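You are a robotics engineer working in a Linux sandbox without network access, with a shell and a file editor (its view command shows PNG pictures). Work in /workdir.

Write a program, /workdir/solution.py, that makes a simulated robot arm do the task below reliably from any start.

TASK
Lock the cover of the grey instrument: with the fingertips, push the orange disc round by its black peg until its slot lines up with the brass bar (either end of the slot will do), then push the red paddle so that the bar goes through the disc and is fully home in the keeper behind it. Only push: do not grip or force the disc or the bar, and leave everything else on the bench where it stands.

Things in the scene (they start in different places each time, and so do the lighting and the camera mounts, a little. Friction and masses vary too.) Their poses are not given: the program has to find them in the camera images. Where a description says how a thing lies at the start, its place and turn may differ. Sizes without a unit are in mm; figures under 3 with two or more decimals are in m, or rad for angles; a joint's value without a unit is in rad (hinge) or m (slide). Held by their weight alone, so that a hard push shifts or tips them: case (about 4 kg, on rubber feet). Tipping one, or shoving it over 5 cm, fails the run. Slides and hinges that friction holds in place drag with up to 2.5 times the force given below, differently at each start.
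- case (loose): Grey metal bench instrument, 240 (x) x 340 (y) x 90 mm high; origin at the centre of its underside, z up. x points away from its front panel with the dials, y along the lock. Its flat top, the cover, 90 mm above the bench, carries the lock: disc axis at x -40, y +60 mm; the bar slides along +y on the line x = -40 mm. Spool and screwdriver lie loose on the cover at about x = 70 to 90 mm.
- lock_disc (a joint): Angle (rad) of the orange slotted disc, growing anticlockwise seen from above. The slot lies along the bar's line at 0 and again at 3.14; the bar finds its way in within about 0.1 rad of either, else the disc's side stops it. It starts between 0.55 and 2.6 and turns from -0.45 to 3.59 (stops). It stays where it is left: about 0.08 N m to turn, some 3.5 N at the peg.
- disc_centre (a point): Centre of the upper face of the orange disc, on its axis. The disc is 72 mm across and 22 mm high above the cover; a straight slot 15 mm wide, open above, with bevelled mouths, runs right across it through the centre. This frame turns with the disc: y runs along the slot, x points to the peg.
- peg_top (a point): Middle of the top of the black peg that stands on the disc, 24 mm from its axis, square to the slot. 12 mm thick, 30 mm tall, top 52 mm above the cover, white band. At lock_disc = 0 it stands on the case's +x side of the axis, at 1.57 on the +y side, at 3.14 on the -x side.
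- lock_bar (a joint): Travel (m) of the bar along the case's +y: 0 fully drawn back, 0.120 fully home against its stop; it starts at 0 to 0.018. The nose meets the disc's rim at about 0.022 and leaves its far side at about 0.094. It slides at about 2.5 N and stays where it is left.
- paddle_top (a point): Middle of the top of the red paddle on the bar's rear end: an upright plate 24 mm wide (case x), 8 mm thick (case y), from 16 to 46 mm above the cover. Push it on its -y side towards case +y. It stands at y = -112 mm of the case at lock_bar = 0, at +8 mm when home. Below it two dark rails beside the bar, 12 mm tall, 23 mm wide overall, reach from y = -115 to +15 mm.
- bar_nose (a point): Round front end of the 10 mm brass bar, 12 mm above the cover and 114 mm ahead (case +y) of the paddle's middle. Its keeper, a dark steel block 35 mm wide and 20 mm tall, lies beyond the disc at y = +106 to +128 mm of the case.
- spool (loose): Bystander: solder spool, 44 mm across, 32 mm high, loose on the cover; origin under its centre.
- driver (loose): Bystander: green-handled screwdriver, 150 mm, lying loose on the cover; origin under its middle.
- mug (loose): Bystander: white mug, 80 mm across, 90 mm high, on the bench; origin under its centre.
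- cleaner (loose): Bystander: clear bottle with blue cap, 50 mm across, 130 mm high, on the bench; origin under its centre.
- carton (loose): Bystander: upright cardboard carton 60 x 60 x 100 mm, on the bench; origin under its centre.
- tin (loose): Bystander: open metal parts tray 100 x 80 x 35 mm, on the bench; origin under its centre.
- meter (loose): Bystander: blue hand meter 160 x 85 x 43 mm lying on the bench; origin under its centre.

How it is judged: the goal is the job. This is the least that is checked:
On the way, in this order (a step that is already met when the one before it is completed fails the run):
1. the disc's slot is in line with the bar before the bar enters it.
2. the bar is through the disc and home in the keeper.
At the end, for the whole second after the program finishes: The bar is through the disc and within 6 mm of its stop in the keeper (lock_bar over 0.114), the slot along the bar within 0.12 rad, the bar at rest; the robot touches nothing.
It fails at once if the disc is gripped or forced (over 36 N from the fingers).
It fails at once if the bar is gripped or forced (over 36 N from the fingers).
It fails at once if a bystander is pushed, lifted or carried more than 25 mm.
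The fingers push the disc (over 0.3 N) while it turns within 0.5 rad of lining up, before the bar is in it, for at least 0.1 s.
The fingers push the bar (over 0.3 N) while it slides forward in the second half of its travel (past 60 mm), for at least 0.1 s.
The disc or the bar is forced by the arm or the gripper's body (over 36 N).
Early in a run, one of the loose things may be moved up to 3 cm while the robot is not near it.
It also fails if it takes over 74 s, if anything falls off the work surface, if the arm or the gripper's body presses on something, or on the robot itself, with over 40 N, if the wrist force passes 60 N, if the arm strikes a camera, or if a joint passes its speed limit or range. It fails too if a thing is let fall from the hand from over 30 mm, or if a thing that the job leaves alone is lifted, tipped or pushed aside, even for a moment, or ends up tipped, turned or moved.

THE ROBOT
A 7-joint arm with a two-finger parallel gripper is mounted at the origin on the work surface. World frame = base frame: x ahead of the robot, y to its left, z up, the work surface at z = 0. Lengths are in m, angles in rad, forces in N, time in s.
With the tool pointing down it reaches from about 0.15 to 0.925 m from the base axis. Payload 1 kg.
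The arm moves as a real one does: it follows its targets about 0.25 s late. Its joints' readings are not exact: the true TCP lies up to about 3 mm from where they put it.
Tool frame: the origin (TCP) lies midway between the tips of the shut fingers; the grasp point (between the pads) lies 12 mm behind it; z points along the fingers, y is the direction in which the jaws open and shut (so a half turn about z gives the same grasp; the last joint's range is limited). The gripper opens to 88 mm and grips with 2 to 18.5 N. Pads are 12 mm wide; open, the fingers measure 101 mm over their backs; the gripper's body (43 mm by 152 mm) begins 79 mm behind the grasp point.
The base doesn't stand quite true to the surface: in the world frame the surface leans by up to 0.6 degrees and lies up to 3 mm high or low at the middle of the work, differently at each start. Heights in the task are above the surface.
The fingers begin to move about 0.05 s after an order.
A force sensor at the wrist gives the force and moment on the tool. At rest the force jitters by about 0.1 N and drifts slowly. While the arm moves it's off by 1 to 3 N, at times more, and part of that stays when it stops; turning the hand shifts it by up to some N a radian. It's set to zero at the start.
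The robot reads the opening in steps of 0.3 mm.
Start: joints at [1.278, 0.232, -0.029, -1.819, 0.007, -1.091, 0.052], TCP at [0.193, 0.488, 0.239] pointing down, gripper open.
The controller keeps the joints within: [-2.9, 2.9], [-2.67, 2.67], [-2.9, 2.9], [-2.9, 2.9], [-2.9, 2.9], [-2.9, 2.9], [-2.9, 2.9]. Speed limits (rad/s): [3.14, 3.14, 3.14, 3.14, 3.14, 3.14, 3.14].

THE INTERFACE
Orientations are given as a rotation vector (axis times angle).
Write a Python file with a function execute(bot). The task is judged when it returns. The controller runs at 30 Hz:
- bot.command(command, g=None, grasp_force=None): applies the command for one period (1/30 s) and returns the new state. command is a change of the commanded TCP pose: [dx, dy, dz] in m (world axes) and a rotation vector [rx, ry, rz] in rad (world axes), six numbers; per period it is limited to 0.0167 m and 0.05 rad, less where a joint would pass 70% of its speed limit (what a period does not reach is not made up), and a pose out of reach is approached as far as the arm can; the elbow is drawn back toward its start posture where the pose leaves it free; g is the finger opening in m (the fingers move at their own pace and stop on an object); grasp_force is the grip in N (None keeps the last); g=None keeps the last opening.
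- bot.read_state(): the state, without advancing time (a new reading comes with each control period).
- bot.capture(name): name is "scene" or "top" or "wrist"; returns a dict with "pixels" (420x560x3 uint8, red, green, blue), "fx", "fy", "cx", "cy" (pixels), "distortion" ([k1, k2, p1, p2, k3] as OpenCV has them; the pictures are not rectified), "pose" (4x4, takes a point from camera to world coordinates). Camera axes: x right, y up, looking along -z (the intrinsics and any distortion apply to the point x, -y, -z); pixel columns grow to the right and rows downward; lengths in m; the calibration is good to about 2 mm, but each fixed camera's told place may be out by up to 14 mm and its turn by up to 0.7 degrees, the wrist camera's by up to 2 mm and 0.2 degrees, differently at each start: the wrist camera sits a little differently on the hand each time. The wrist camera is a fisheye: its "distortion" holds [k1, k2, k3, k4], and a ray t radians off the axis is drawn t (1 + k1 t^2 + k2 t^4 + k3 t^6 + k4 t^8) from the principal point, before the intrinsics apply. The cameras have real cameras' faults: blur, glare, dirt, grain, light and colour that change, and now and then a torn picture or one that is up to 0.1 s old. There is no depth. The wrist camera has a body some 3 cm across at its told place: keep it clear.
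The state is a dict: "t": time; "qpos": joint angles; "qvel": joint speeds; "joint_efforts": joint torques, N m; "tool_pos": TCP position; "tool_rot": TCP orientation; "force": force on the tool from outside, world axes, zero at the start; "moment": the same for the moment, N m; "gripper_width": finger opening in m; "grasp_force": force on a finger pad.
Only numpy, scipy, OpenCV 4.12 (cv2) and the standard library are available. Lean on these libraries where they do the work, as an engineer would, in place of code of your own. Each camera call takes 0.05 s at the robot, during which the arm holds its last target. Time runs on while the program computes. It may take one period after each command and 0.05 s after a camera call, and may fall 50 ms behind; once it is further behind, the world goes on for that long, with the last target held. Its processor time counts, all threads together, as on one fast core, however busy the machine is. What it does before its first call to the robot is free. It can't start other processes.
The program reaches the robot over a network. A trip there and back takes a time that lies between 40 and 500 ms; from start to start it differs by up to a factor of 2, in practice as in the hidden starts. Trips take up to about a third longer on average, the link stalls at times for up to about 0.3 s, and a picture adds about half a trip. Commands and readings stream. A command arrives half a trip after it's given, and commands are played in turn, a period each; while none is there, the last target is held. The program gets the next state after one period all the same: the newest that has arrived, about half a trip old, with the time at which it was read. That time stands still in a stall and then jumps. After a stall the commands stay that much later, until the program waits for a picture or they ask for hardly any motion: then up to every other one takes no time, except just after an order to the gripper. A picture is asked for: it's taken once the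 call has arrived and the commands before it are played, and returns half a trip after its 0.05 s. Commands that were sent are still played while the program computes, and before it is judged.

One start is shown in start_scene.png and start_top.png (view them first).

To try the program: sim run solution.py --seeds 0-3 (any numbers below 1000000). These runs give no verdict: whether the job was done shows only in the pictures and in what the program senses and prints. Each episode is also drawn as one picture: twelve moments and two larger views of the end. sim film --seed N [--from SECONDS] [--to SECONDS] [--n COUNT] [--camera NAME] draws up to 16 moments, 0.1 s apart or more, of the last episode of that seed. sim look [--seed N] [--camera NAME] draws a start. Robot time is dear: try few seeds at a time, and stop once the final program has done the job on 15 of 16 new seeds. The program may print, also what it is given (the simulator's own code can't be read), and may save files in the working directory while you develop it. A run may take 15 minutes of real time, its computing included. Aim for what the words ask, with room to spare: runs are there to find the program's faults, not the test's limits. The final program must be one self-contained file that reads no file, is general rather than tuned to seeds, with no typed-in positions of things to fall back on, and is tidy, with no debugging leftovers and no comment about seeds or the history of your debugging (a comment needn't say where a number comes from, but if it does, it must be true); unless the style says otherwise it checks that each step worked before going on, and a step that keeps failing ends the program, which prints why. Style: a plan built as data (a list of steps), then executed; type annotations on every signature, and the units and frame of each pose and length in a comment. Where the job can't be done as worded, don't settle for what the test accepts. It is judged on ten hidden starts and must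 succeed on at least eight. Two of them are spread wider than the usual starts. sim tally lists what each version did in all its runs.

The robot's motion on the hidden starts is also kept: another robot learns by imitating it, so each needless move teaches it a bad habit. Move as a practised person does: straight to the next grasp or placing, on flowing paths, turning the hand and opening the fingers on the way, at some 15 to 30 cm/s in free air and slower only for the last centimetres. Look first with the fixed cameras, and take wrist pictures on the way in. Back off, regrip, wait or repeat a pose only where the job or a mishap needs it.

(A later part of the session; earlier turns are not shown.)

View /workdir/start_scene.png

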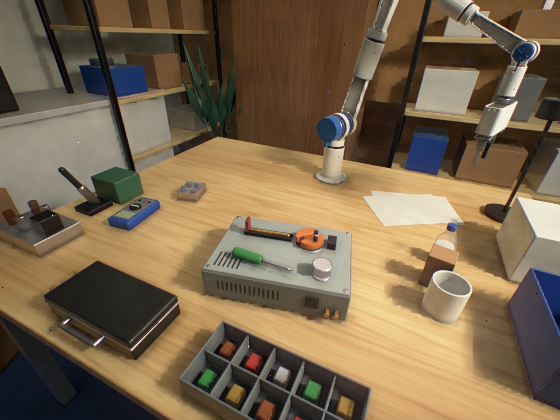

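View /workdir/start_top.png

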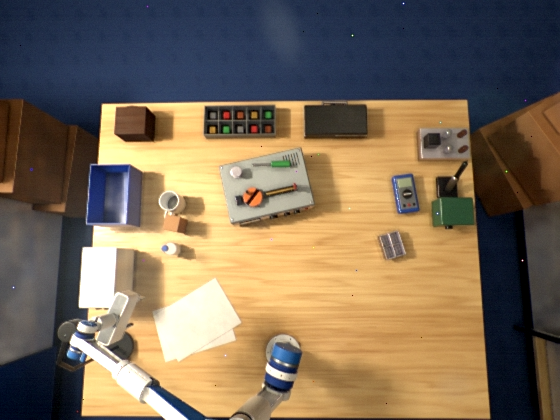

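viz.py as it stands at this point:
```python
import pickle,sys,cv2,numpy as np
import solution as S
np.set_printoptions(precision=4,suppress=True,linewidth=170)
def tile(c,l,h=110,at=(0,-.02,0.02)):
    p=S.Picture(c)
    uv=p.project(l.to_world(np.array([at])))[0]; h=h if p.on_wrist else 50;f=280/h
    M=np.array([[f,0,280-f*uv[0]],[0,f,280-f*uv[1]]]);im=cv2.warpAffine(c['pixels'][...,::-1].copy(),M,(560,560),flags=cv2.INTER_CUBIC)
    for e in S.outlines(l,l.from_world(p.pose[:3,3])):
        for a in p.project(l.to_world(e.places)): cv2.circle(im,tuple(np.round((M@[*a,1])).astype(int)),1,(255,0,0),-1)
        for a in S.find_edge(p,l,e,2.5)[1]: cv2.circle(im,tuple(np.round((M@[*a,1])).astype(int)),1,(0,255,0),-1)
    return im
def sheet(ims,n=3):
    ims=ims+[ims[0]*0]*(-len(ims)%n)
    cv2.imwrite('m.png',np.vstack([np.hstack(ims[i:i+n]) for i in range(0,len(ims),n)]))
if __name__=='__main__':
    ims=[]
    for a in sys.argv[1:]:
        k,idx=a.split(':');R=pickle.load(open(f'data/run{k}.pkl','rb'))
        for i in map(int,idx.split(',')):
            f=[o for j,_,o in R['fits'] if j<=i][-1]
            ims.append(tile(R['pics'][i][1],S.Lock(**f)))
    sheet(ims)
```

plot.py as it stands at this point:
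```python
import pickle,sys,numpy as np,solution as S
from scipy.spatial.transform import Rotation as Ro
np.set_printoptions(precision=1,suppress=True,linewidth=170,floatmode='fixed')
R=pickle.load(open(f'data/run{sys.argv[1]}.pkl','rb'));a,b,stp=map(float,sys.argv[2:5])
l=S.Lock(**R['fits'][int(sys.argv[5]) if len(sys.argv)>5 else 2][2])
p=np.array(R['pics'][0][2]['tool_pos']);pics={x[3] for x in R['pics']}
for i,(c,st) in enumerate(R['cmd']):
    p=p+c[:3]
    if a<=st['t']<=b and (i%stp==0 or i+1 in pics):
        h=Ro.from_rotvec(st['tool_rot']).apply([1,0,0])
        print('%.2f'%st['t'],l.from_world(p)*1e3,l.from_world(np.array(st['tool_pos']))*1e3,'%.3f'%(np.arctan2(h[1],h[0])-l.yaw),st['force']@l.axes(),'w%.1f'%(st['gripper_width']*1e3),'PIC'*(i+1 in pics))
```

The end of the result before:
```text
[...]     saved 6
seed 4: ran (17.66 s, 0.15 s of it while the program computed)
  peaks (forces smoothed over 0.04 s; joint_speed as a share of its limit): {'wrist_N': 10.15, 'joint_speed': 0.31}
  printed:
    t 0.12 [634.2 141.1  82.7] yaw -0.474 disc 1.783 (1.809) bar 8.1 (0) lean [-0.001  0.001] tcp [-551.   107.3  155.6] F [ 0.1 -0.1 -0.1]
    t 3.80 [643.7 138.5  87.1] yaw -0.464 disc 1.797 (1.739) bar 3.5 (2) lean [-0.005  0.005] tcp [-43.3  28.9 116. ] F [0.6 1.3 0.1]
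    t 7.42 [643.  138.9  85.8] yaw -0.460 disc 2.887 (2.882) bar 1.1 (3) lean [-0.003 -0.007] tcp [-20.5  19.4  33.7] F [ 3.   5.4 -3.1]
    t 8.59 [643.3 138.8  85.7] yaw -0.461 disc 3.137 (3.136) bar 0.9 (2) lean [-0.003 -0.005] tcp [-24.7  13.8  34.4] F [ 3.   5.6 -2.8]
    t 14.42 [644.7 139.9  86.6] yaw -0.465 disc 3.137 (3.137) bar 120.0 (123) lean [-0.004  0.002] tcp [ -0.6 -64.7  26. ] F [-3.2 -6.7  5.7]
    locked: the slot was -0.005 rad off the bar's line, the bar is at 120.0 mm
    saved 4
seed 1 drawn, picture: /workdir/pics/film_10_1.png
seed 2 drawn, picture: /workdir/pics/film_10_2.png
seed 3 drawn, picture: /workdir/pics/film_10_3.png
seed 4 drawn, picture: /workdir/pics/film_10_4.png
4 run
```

```bash
cd /workdir; python3 viz.py 7:2,3,5 6:2,3,4,5 5:2,4; python3 plot.py 5 14 19 2 5
```

View /workdir/m.png

```text
14.03 [   0.0 -166.4   27.0] [  -0.8 -177.1   27.6] -0.002 [-0.1 -0.8 -0.4] w0.5 
14.10 [   0.0 -164.4   27.0] [  -0.8 -175.0   27.5] -0.001 [ 0.3 -0.4  0.0] w0.5 
14.18 [   0.0 -162.4   27.0] [  -0.4 -172.4   27.5] -0.001 [ 0.2 -0.3  0.2] w0.5 
14.23 [   0.0 -160.4   27.0] [  -0.1 -170.4   27.6] -0.000 [-0.4 -0.4 -0.1] w0.5 
14.30 [   0.0 -158.4   27.0] [  -0.1 -169.7   27.6] -0.001 [-0.1 -3.6  1.1] w0.5 
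14.37 [   0.0 -156.4   27.0] [  -0.1 -168.8   27.6] -0.003 [-0.5 -4.1  1.2] w0.5 
14.43 [   0.0 -154.3   27.0] [  -0.1 -167.1   27.6] -0.003 [-0.6 -4.2  1.5] w0.5 
14.50 [   0.0 -152.1   27.0] [  -0.1 -164.2   27.6] -0.003 [-0.9 -4.4  1.4] w0.5 
14.57 [   0.0 -149.1   27.0] [  -0.1 -161.6   27.6] -0.002 [-1.5 -3.8  1.7] w0.5 
14.63 [   0.0 -145.1   27.0] [  -0.1 -159.1   27.6] -0.001 [-1.3 -3.8  1.8] w0.5 
14.70 [   0.0 -140.2   27.0] [  -0.1 -156.8   27.6] -0.001 [-0.9 -4.0  1.6] w0.5 
14.78 [   0.0 -134.9   27.0] [  -0.1 -154.0   27.6] -0.001 [-1.7 -4.0  1.7] w0.5 
14.83 [   0.0 -129.6   27.0] [  -0.2 -151.5   27.6] -0.001 [-1.7 -4.4  1.5] w0.5 
14.90 [   0.0 -124.3   27.0] [  -0.2 -148.0   27.6] -0.001 [-1.4 -4.3  1.7] w0.5 
14.97 [   0.0 -118.9   27.0] [  -0.2 -143.9   27.7] -0.000 [-2.1 -4.8  2.3] w0.5 
15.03 [   0.0 -113.6   27.0] [  -0.2 -139.3   27.7] -0.000 [-2.0 -4.9  2.2] w0.5 
15.10 [   0.0 -108.3   27.0] [  -0.2 -134.4   27.7] 0.000 [-3.4 -4.1  2.4] w0.5 
15.17 [   0.0 -102.9   27.0] [  -0.2 -129.3   27.7] 0.000 [-2.9 -4.3  2.2] w0.5 
15.23 [  0.0 -97.6  27.0] [  -0.2 -124.1   27.7] 0.000 [-2.3 -4.3  2.8] w0.5 
15.30 [  0.0 -92.3  27.0] [  -0.3 -118.8   27.7] 0.000 [-3.0 -4.1  3.1] w0.5 
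15.36 [  0.0 -86.9  27.0] [  -0.3 -114.2   27.7] 0.001 [-3.5 -3.8  3.6] w0.5 
15.43 [  0.0 -81.6  27.0] [  -0.3 -108.2   27.7] 0.001 [-3.1 -4.4  3.8] w0.5 
15.49 [  0.0 -76.4  27.0] [  -0.3 -103.5   27.7] 0.001 [-3.5 -4.3  3.9] w0.5 
15.57 [  0.0 -71.9  27.0] [ -0.3 -97.6  27.7] 0.001 [-3.8 -4.1  4.0] w0.5 
15.63 [  0.0 -68.6  27.0] [ -0.2 -92.3  27.7] 0.000 [-3.6 -4.3  3.4] w0.5 
15.70 [  0.0 -66.7  27.0] [ -0.2 -87.0  27.6] 0.000 [-3.3 -4.2  4.0] w0.5 
15.77 [  0.0 -65.6  27.0] [ -0.2 -81.9  27.6] 0.001 [-3.7 -3.3  4.0] w0.5 
15.83 [  0.0 -64.6  27.0] [ -0.1 -77.2  27.6] 0.001 [-3.6 -3.9  3.5] w0.5 
15.90 [  0.0 -63.6  27.0] [ -0.1 -73.2  27.6] 0.001 [-3.3 -3.3  3.2] w0.5 
15.97 [  0.0 -62.6  27.0] [ -0.1 -70.2  27.6] 0.001 [-2.7 -4.2  3.1] w0.5 
16.03 [  0.0 -61.6  27.0] [ -0.1 -68.0  27.6] 0.001 [-3.2 -4.3  3.3] w0.5 
16.11 [  0.0 -60.6  27.0] [ -0.1 -66.1  27.6] 0.000 [-3.9 -4.2  3.0] w0.5 
16.17 [  0.0 -59.6  27.0] [ -0.1 -64.9  27.6] 0.000 [-3.4 -4.1  2.7] w0.5 
16.23 [  0.0 -58.6  27.0] [ -0.1 -63.7  27.6] 0.000 [-2.7 -4.1  2.9] w0.5 
16.30 [  0.0 -57.8  27.0] [ -0.1 -62.7  27.6] 0.000 [-3.0 -5.0  3.2] w0.5 
16.37 [  0.0 -57.3  27.0] [ -0.1 -62.7  27.6] -0.000 [-3.4 -6.8  4.3] w0.5 
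16.44 [  0.0 -57.0  27.0] [ -0.2 -62.6  27.6] -0.001 [-3.8 -8.1  4.9] w0.5 
16.49 [  0.0 -57.0  27.0] [ -0.2 -62.6  27.6] -0.002 [-3.9 -9.2  5.6] w0.5 
16.57 [  0.0 -57.0  27.0] [ -0.2 -62.6  27.6] -0.003 [ -4.3 -10.2   6.7] w0.5 
16.63 [  0.0 -57.0  27.0] [ -0.2 -62.6  27.6] -0.003 [ -4.9 -10.8   7.2] w0.5 
16.71 [  0.0 -65.6  27.0] [ -0.2 -62.6  27.6] -0.004 [ -4.8 -11.3   7.4] w0.5 
16.77 [  0.0 -65.6  27.0] [ -0.2 -62.6  27.6] -0.004 [ -4.8 -11.4   7.5] w0.5 
16.79 [  0.0 -65.6  27.0] [ -0.2 -62.6  27.6] -0.004 [ -4.8 -11.5   7.5] w0.5 
16.79 [  0.0 -65.6  27.0] [ -0.2 -62.6  27.6] -0.004 [ -4.8 -11.5   7.5] w0.5 
16.97 [  0.0 -65.6  27.0] [ -0.0 -62.7  27.5] -0.001 [-4.8 -7.5  6.1] w0.5 
17.03 [  0.0 -65.6  27.0] [  0.2 -62.7  27.4] -0.000 [-3.4 -5.6  3.5] w0.5 
17.10 [  0.0 -65.6  27.0] [  0.4 -62.7  27.3] 0.001 [-3.1 -4.1  2.6] w0.5 
17.17 [  0.0 -65.6  27.0] [  0.5 -62.7  27.3] 0.001 [-3.2 -3.9  2.3] w0.5 
17.23 [  0.0 -65.6  27.0] [  0.5 -62.7  27.3] 0.002 [-2.3 -3.1  1.4] w0.5 
17.30 [  0.0 -65.6  27.0] [  0.5 -62.8  27.3] 0.002 [-1.7 -2.4  0.3] w0.5 
17.37 [  0.0 -65.6  27.0] [  0.5 -62.8  27.4] 0.002 [-1.0 -1.5 -0.6] w0.5 PIC
17.62 [  0.0 -65.6  27.1] [  0.7 -63.2  28.1] 0.002 [-0.0 -0.6 -0.1] w0.5 
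17.69 [  0.2 -66.2  27.7] [  0.5 -63.5  28.0] 0.001 [-0.2 -0.6 -0.2] w0.5 
17.76 [  0.4 -67.3  29.9] [  0.3 -63.9  27.9] 0.001 [-0.0 -0.3 -0.3] w0.5 
17.82 [  0.6 -68.6  34.4] [  0.2 -64.1  27.9] 0.001 [ 0.0 -0.4 -0.3] w0.5 
17.88 [  0.8 -69.8  41.0] [  0.1 -64.5  28.0] 0.001 [-0.3 -0.5 -0.3] w0.5 
17.95 [  0.8 -70.7  48.7] [ -0.1 -65.0  28.7] 0.001 [-0.3 -0.6 -0.3] w0.5 
18.02 [  0.8 -71.5  56.7] [ -0.5 -65.9  30.1] 0.001 [-0.1 -1.0  0.2] w0.5 
18.07 [  0.8 -72.1  64.6] [ -1.0 -67.0  32.3] 0.002 [-0.3 -0.2  0.2] w0.5 
18.15 [  0.8 -72.5  72.6] [ -1.0 -68.1  37.3] 0.001 [ 0.0 -0.3 -0.8] w0.5 
18.22 [  0.9 -72.7  80.5] [ -0.4 -69.1  43.4] 0.001 [ 0.4 -0.3  0.0] w0.5 
18.28 [  0.9 -72.7  87.4] [  0.2 -69.9  50.4] 0.001 [-0.1  0.0  0.1] w0.5 
18.35 [  0.9 -72.7  92.1] [  0.6 -70.5  57.7] 0.000 [ 0.6 -0.3 -0.0] w0.5 
18.42 [  0.9 -72.7  94.4] [  0.8 -71.1  65.3] 0.000 [-0.5 -0.6 -0.3] w0.5 
18.49 [  0.9 -72.7  94.9] [  1.0 -71.4  73.7] 0.000 [-0.1  0.1 -0.6] w0.5 
18.55 [  0.9 -72.7  95.0] [  1.2 -71.6  79.6] 0.000 [-0.7  0.3 -1.1] w0.5 
18.62 [  0.9 -72.7  95.0] [  1.3 -71.7  85.2] 0.000 [-0.6 -0.7 -0.1] w0.5 
18.68 [  0.9 -72.7  95.0] [  1.2 -71.8  89.1] 0.000 [ 0.4 -0.3  0.2] w0.5 
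18.75 [  0.9 -72.7  95.0] [  1.1 -71.9  91.6] 0.000 [-0.2 -0.2 -0.1] w0.5 
18.82 [  0.9 -72.7  95.0] [  1.0 -72.1  93.1] 0.000 [-0.2  0.1 -0.0] w0.5 
18.88 [  0.9 -72.7  95.0] [  0.9 -72.2  94.0] 0.000 [-0.2 -0.2 -0.3] w0.5 
18.96 [  0.9 -72.7  95.0] [  0.8 -72.3  94.6] 0.000 [-0.4  0.1 -0.0] w0.5 
18.97 [  0.9 -72.7  95.0] [  0.8 -72.3  94.6] 0.000 [-0.4  0.2 -0.2] w0.5 
18.97 [  0.9 -72.7  95.0] [  0.8 -72.3  94.6] 0.000 [-0.4  0.2 -0.2] w0.5
```

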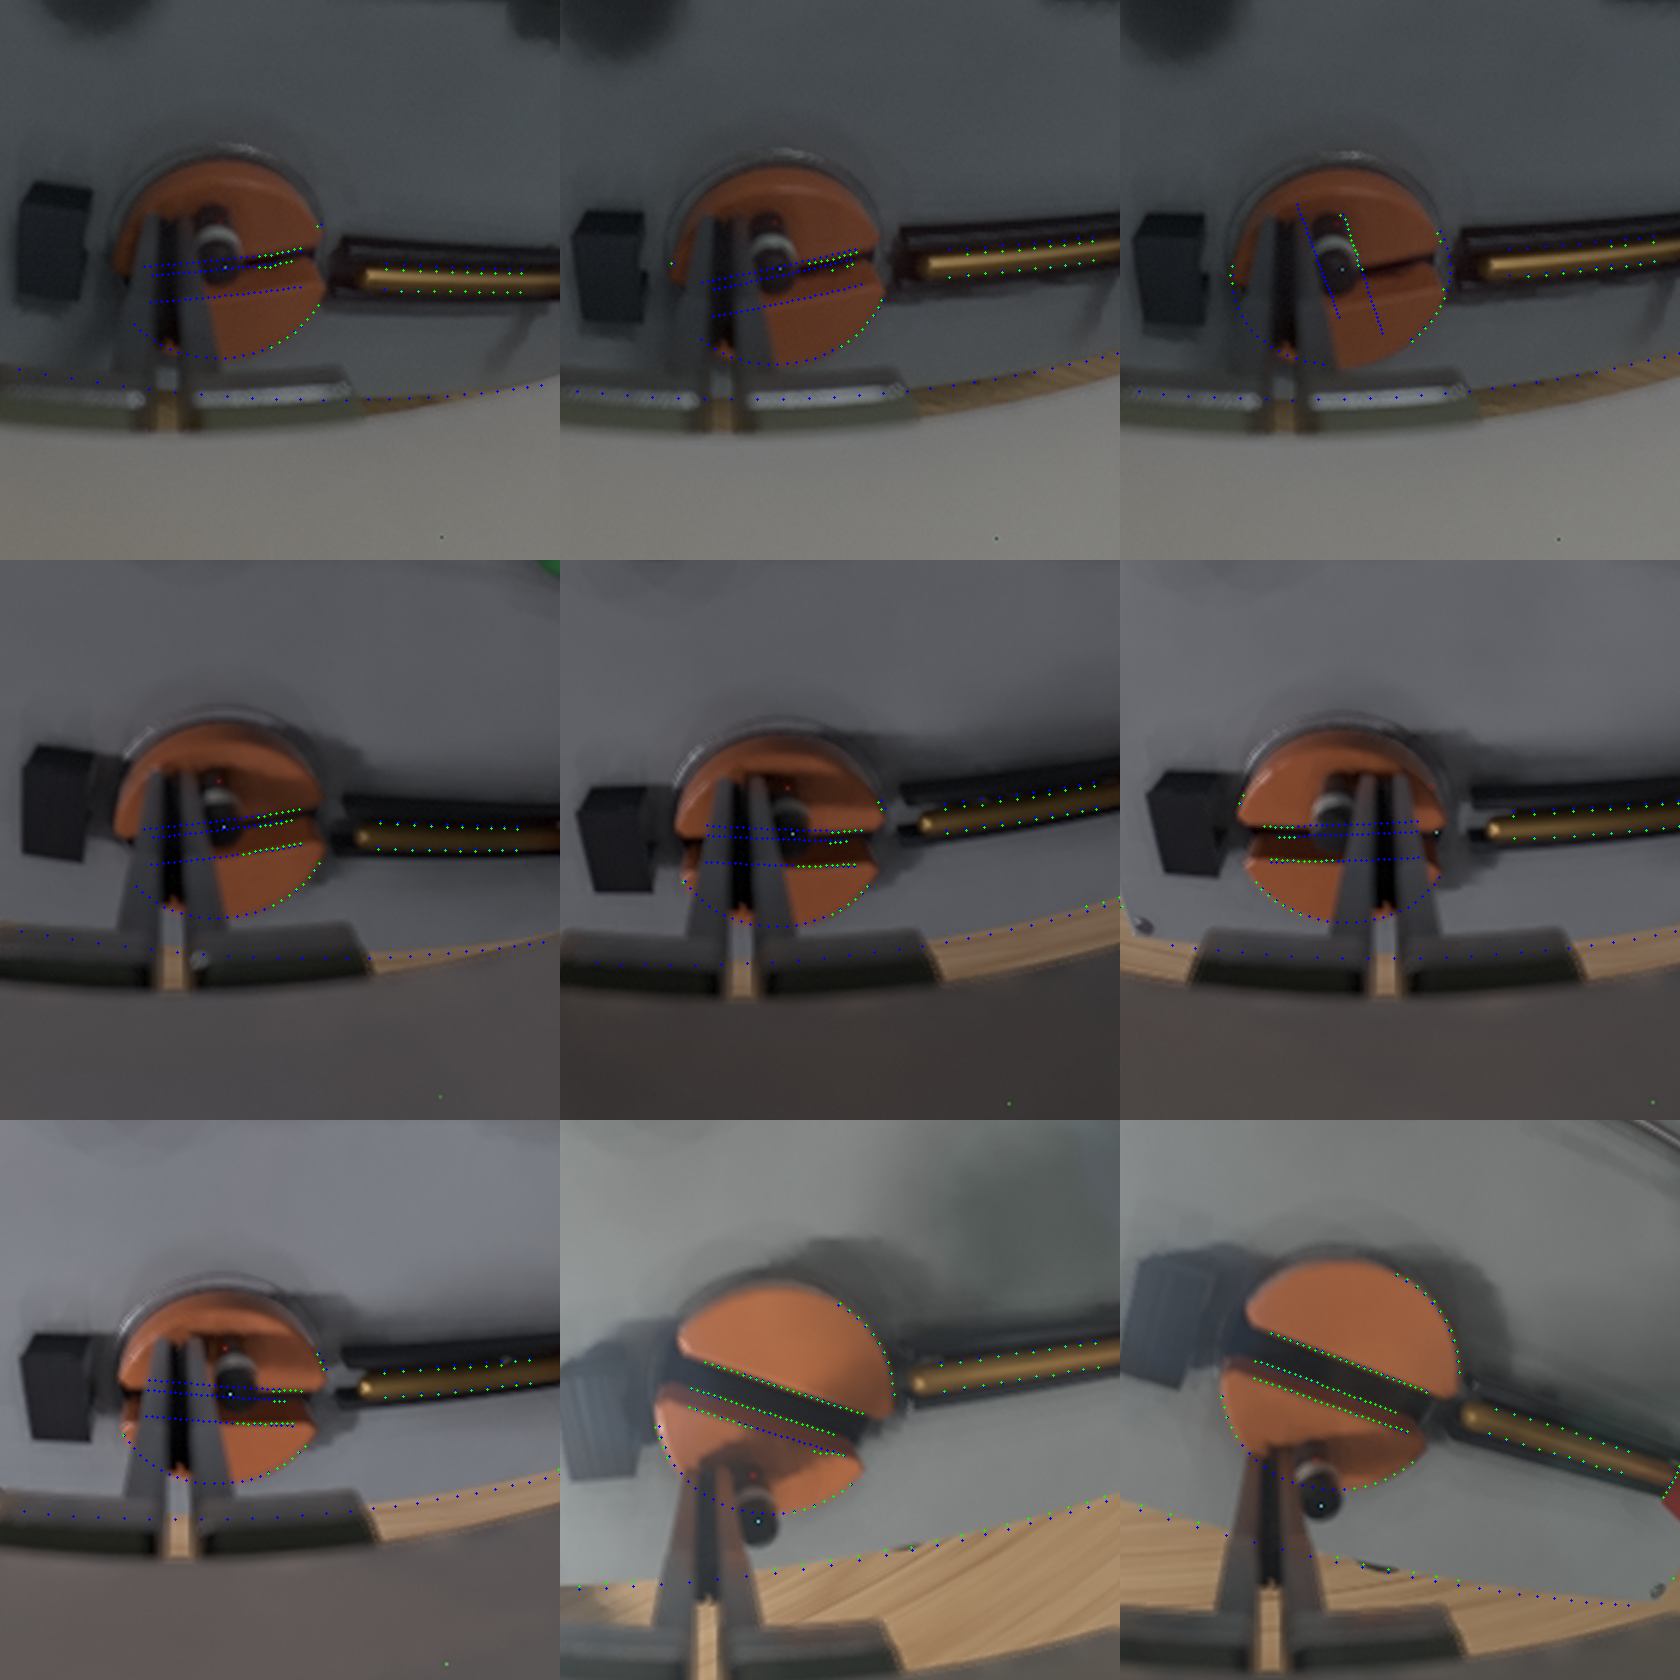

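```bash
cd /workdir; cat > t3.py <<'E'
from viz import *
ims=[]
for k,i in [(7,2),(7,3),(6,2),(6,3),(6,4),(6,-1)]:
    R=pickle.load(open(f'data/run{k}.pkl','rb'));c=R['pics'][i][1]
    im=c['pixels'][225:320,235:345,::-1].astype(float);im=np.clip(im*255/np.percentile(im,99.5),0,255).astype(np.uint8)
    ims.append(cv2.resize(im,None,fx=6,fy=6,interpolation=cv2.INTER_CUBIC))
sheet(ims)
E
python3 t3.py; python3 plot.py 5 6.4 11.4 3 3
```

View /workdir/m.png

```text
6.40 [-15.6  23.4  31.9] [-3.4 30.5 31.4] -0.701 [ 6.0  3.2 -5.6] w0.5 
6.50 [-17.3  21.9  31.9] [-6.5 29.8 31.4] -0.593 [ 6.3  3.6 -5.5] w0.5 
6.60 [-18.4  20.8  31.9] [-9.5 28.9 31.4] -0.487 [ 5.6  3.4 -5.6] w0.5 
6.70 [-19.2  19.8  31.9] [-12.1  27.9  31.6] -0.389 [ 5.6  5.2 -5.7] w0.5 
6.80 [-19.7  19.3  32.0] [-14.3  27.0  31.7] -0.305 [ 5.3  5.8 -4.5] w0.5 
6.90 [-19.7  19.2  32.0] [-15.9  26.3  32.0] -0.237 [ 4.2  5.1 -4.0] w0.5 
7.00 [-19.7  19.2  32.0] [-17.1  25.5  32.0] -0.186 [ 4.6  5.4 -4.1] w0.5 
7.10 [-19.7  19.2  32.0] [-17.8  24.9  32.0] -0.154 [ 3.8  5.1 -4.0] w0.5 
7.16 [-19.7  19.2  32.0] [-18.1  24.7  32.0] -0.142 [ 3.8  5.2 -3.7] w0.5 PIC
7.39 [-19.7  19.2  32.0] [-18.5  24.5  32.0] -0.123 [ 3.5  5.0 -3.7] w0.5 
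7.48 [-19.9  19.0  32.0] [-18.6  24.3  32.0] -0.121 [ 3.7  5.1 -4.0] w0.5 
7.58 [-20.6  18.5  32.0] [-18.7  24.2  32.0] -0.120 [ 3.8  5.2 -3.9] w0.5 
7.68 [-21.8  17.8  32.0] [-18.8  24.1  32.0] -0.117 [ 4.0  4.6 -4.1] w0.5 
7.78 [-23.0  16.9  32.0] [-18.9  24.1  32.0] -0.110 [ 3.4  4.8 -4.1] w0.5 
7.88 [-24.3  16.1  32.0] [-19.2  23.8  32.0] -0.094 [ 4.3  4.5 -4.1] w0.5 
7.97 [-25.5  15.2  32.0] [-19.9  23.2  32.0] -0.075 [ 4.4  4.9 -3.8] w0.5 
8.09 [-26.6  14.5  32.0] [-21.0  22.2  32.2] -0.046 [ 3.9  5.5 -2.7] w0.5 
8.18 [-27.1  14.1  32.0] [-22.0  21.4  32.3] -0.020 [ 4.6  4.8 -3.1] w0.5 
8.29 [-27.2  14.1  32.0] [-23.3  20.7  32.5] 0.009 [ 3.8  5.3 -2.9] w0.5 
8.38 [-27.2  14.1  32.0] [-24.1  20.2  32.6] 0.029 [ 4.2  5.1 -2.7] w0.5 
8.49 [-27.2  14.1  32.0] [-24.7  19.8  32.7] 0.045 [ 4.8  5.0 -2.6] w0.5 
8.58 [-27.2  14.1  32.0] [-25.2  19.8  32.7] 0.053 [ 4.0  4.4 -2.0] w0.5 
8.66 [-27.2  14.1  32.0] [-25.3  19.7  32.7] 0.056 [ 4.3  4.7 -2.2] w0.5 PIC
8.88 [-27.2  14.1  32.0] [-25.7  19.5  32.8] 0.060 [ 4.6  4.9 -2.3] w0.5 
8.97 [-27.3  13.9  32.0] [-25.9  19.4  32.8] 0.060 [ 4.6  4.9 -2.1] w0.5 
9.07 [-27.6  13.0  32.0] [-26.0  19.3  32.8] 0.061 [ 4.2  4.9 -2.0] w0.5 
9.18 [-28.1  11.7  32.0] [-26.1  19.1  32.8] 0.064 [ 4.4  5.0 -2.5] w0.5 
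9.27 [-28.6  10.3  32.0] [-26.1  19.1  32.8] 0.074 [ 3.8  4.7 -2.1] w0.5 
9.38 [-29.1   8.9  32.0] [-26.2  18.9  32.8] 0.099 [ 3.0  5.8 -1.4] w0.5 
9.47 [-29.6   7.7  32.0] [-26.7  18.2  32.8] 0.134 [ 3.5  5.9 -1.8] w0.5 
9.57 [-29.8   7.1  32.0] [-27.3  17.2  32.8] 0.175 [ 3.4  5.4 -2.0] w0.5 
9.62 [-29.9   7.0  32.0] [-27.6  16.8  32.8] 0.193 [ 2.8  5.8 -2.0] w0.5 
9.78 [-29.9   7.0  32.0] [-28.5  15.1  32.8] 0.254 [ 2.9  5.7 -1.9] w0.5 
9.88 [-29.9   7.0  32.0] [-28.8  14.4  32.8] 0.278 [ 2.5  5.9 -2.1] w0.5 
9.97 [-29.9   7.0  32.0] [-29.0  14.1  32.8] 0.292 [ 3.2  5.4 -1.7] w0.5 
10.04 [-29.9   7.0  32.0] [-29.1  14.0  32.8] 0.298 [ 2.4  5.6 -1.2] w0.5 PIC
10.34 [-29.9   7.0  32.0] [-29.5  13.5  32.8] 0.305 [ 2.8  5.7 -1.6] w0.5 
10.45 [-29.9   6.7  32.0] [-29.6  13.3  32.8] 0.306 [ 2.9  5.8 -1.9] w0.5 
10.54 [-30.1   6.0  32.0] [-29.7  13.3  32.9] 0.306 [ 2.5  5.5 -1.7] w0.5 
10.64 [-30.2   5.3  32.0] [-29.8  13.1  32.9] 0.309 [ 2.9  5.8 -2.0] w0.5 
10.74 [-30.2   5.1  32.0] [-29.8  13.0  32.9] 0.320 [ 2.4  6.0 -1.7] w0.5 
10.84 [-30.2   5.1  32.0] [-29.9  13.0  32.8] 0.336 [ 1.9  4.8 -0.9] w0.5 
10.94 [-30.2   5.1  32.0] [-30.0  12.9  32.8] 0.350 [ 1.6  5.4 -0.5] w0.5 
11.05 [-30.2   5.1  32.0] [-30.0  12.8  32.8] 0.359 [ 1.9  5.9 -0.7] w0.5 
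11.11 [-30.2   5.1  32.0] [-30.1  12.7  32.8] 0.362 [ 1.7  5.9 -0.7] w0.5 PIC
11.33 [-30.2   5.1  32.0] [-30.2  12.2  32.9] 0.366 [ 2.1  6.0 -1.9] w0.5
```

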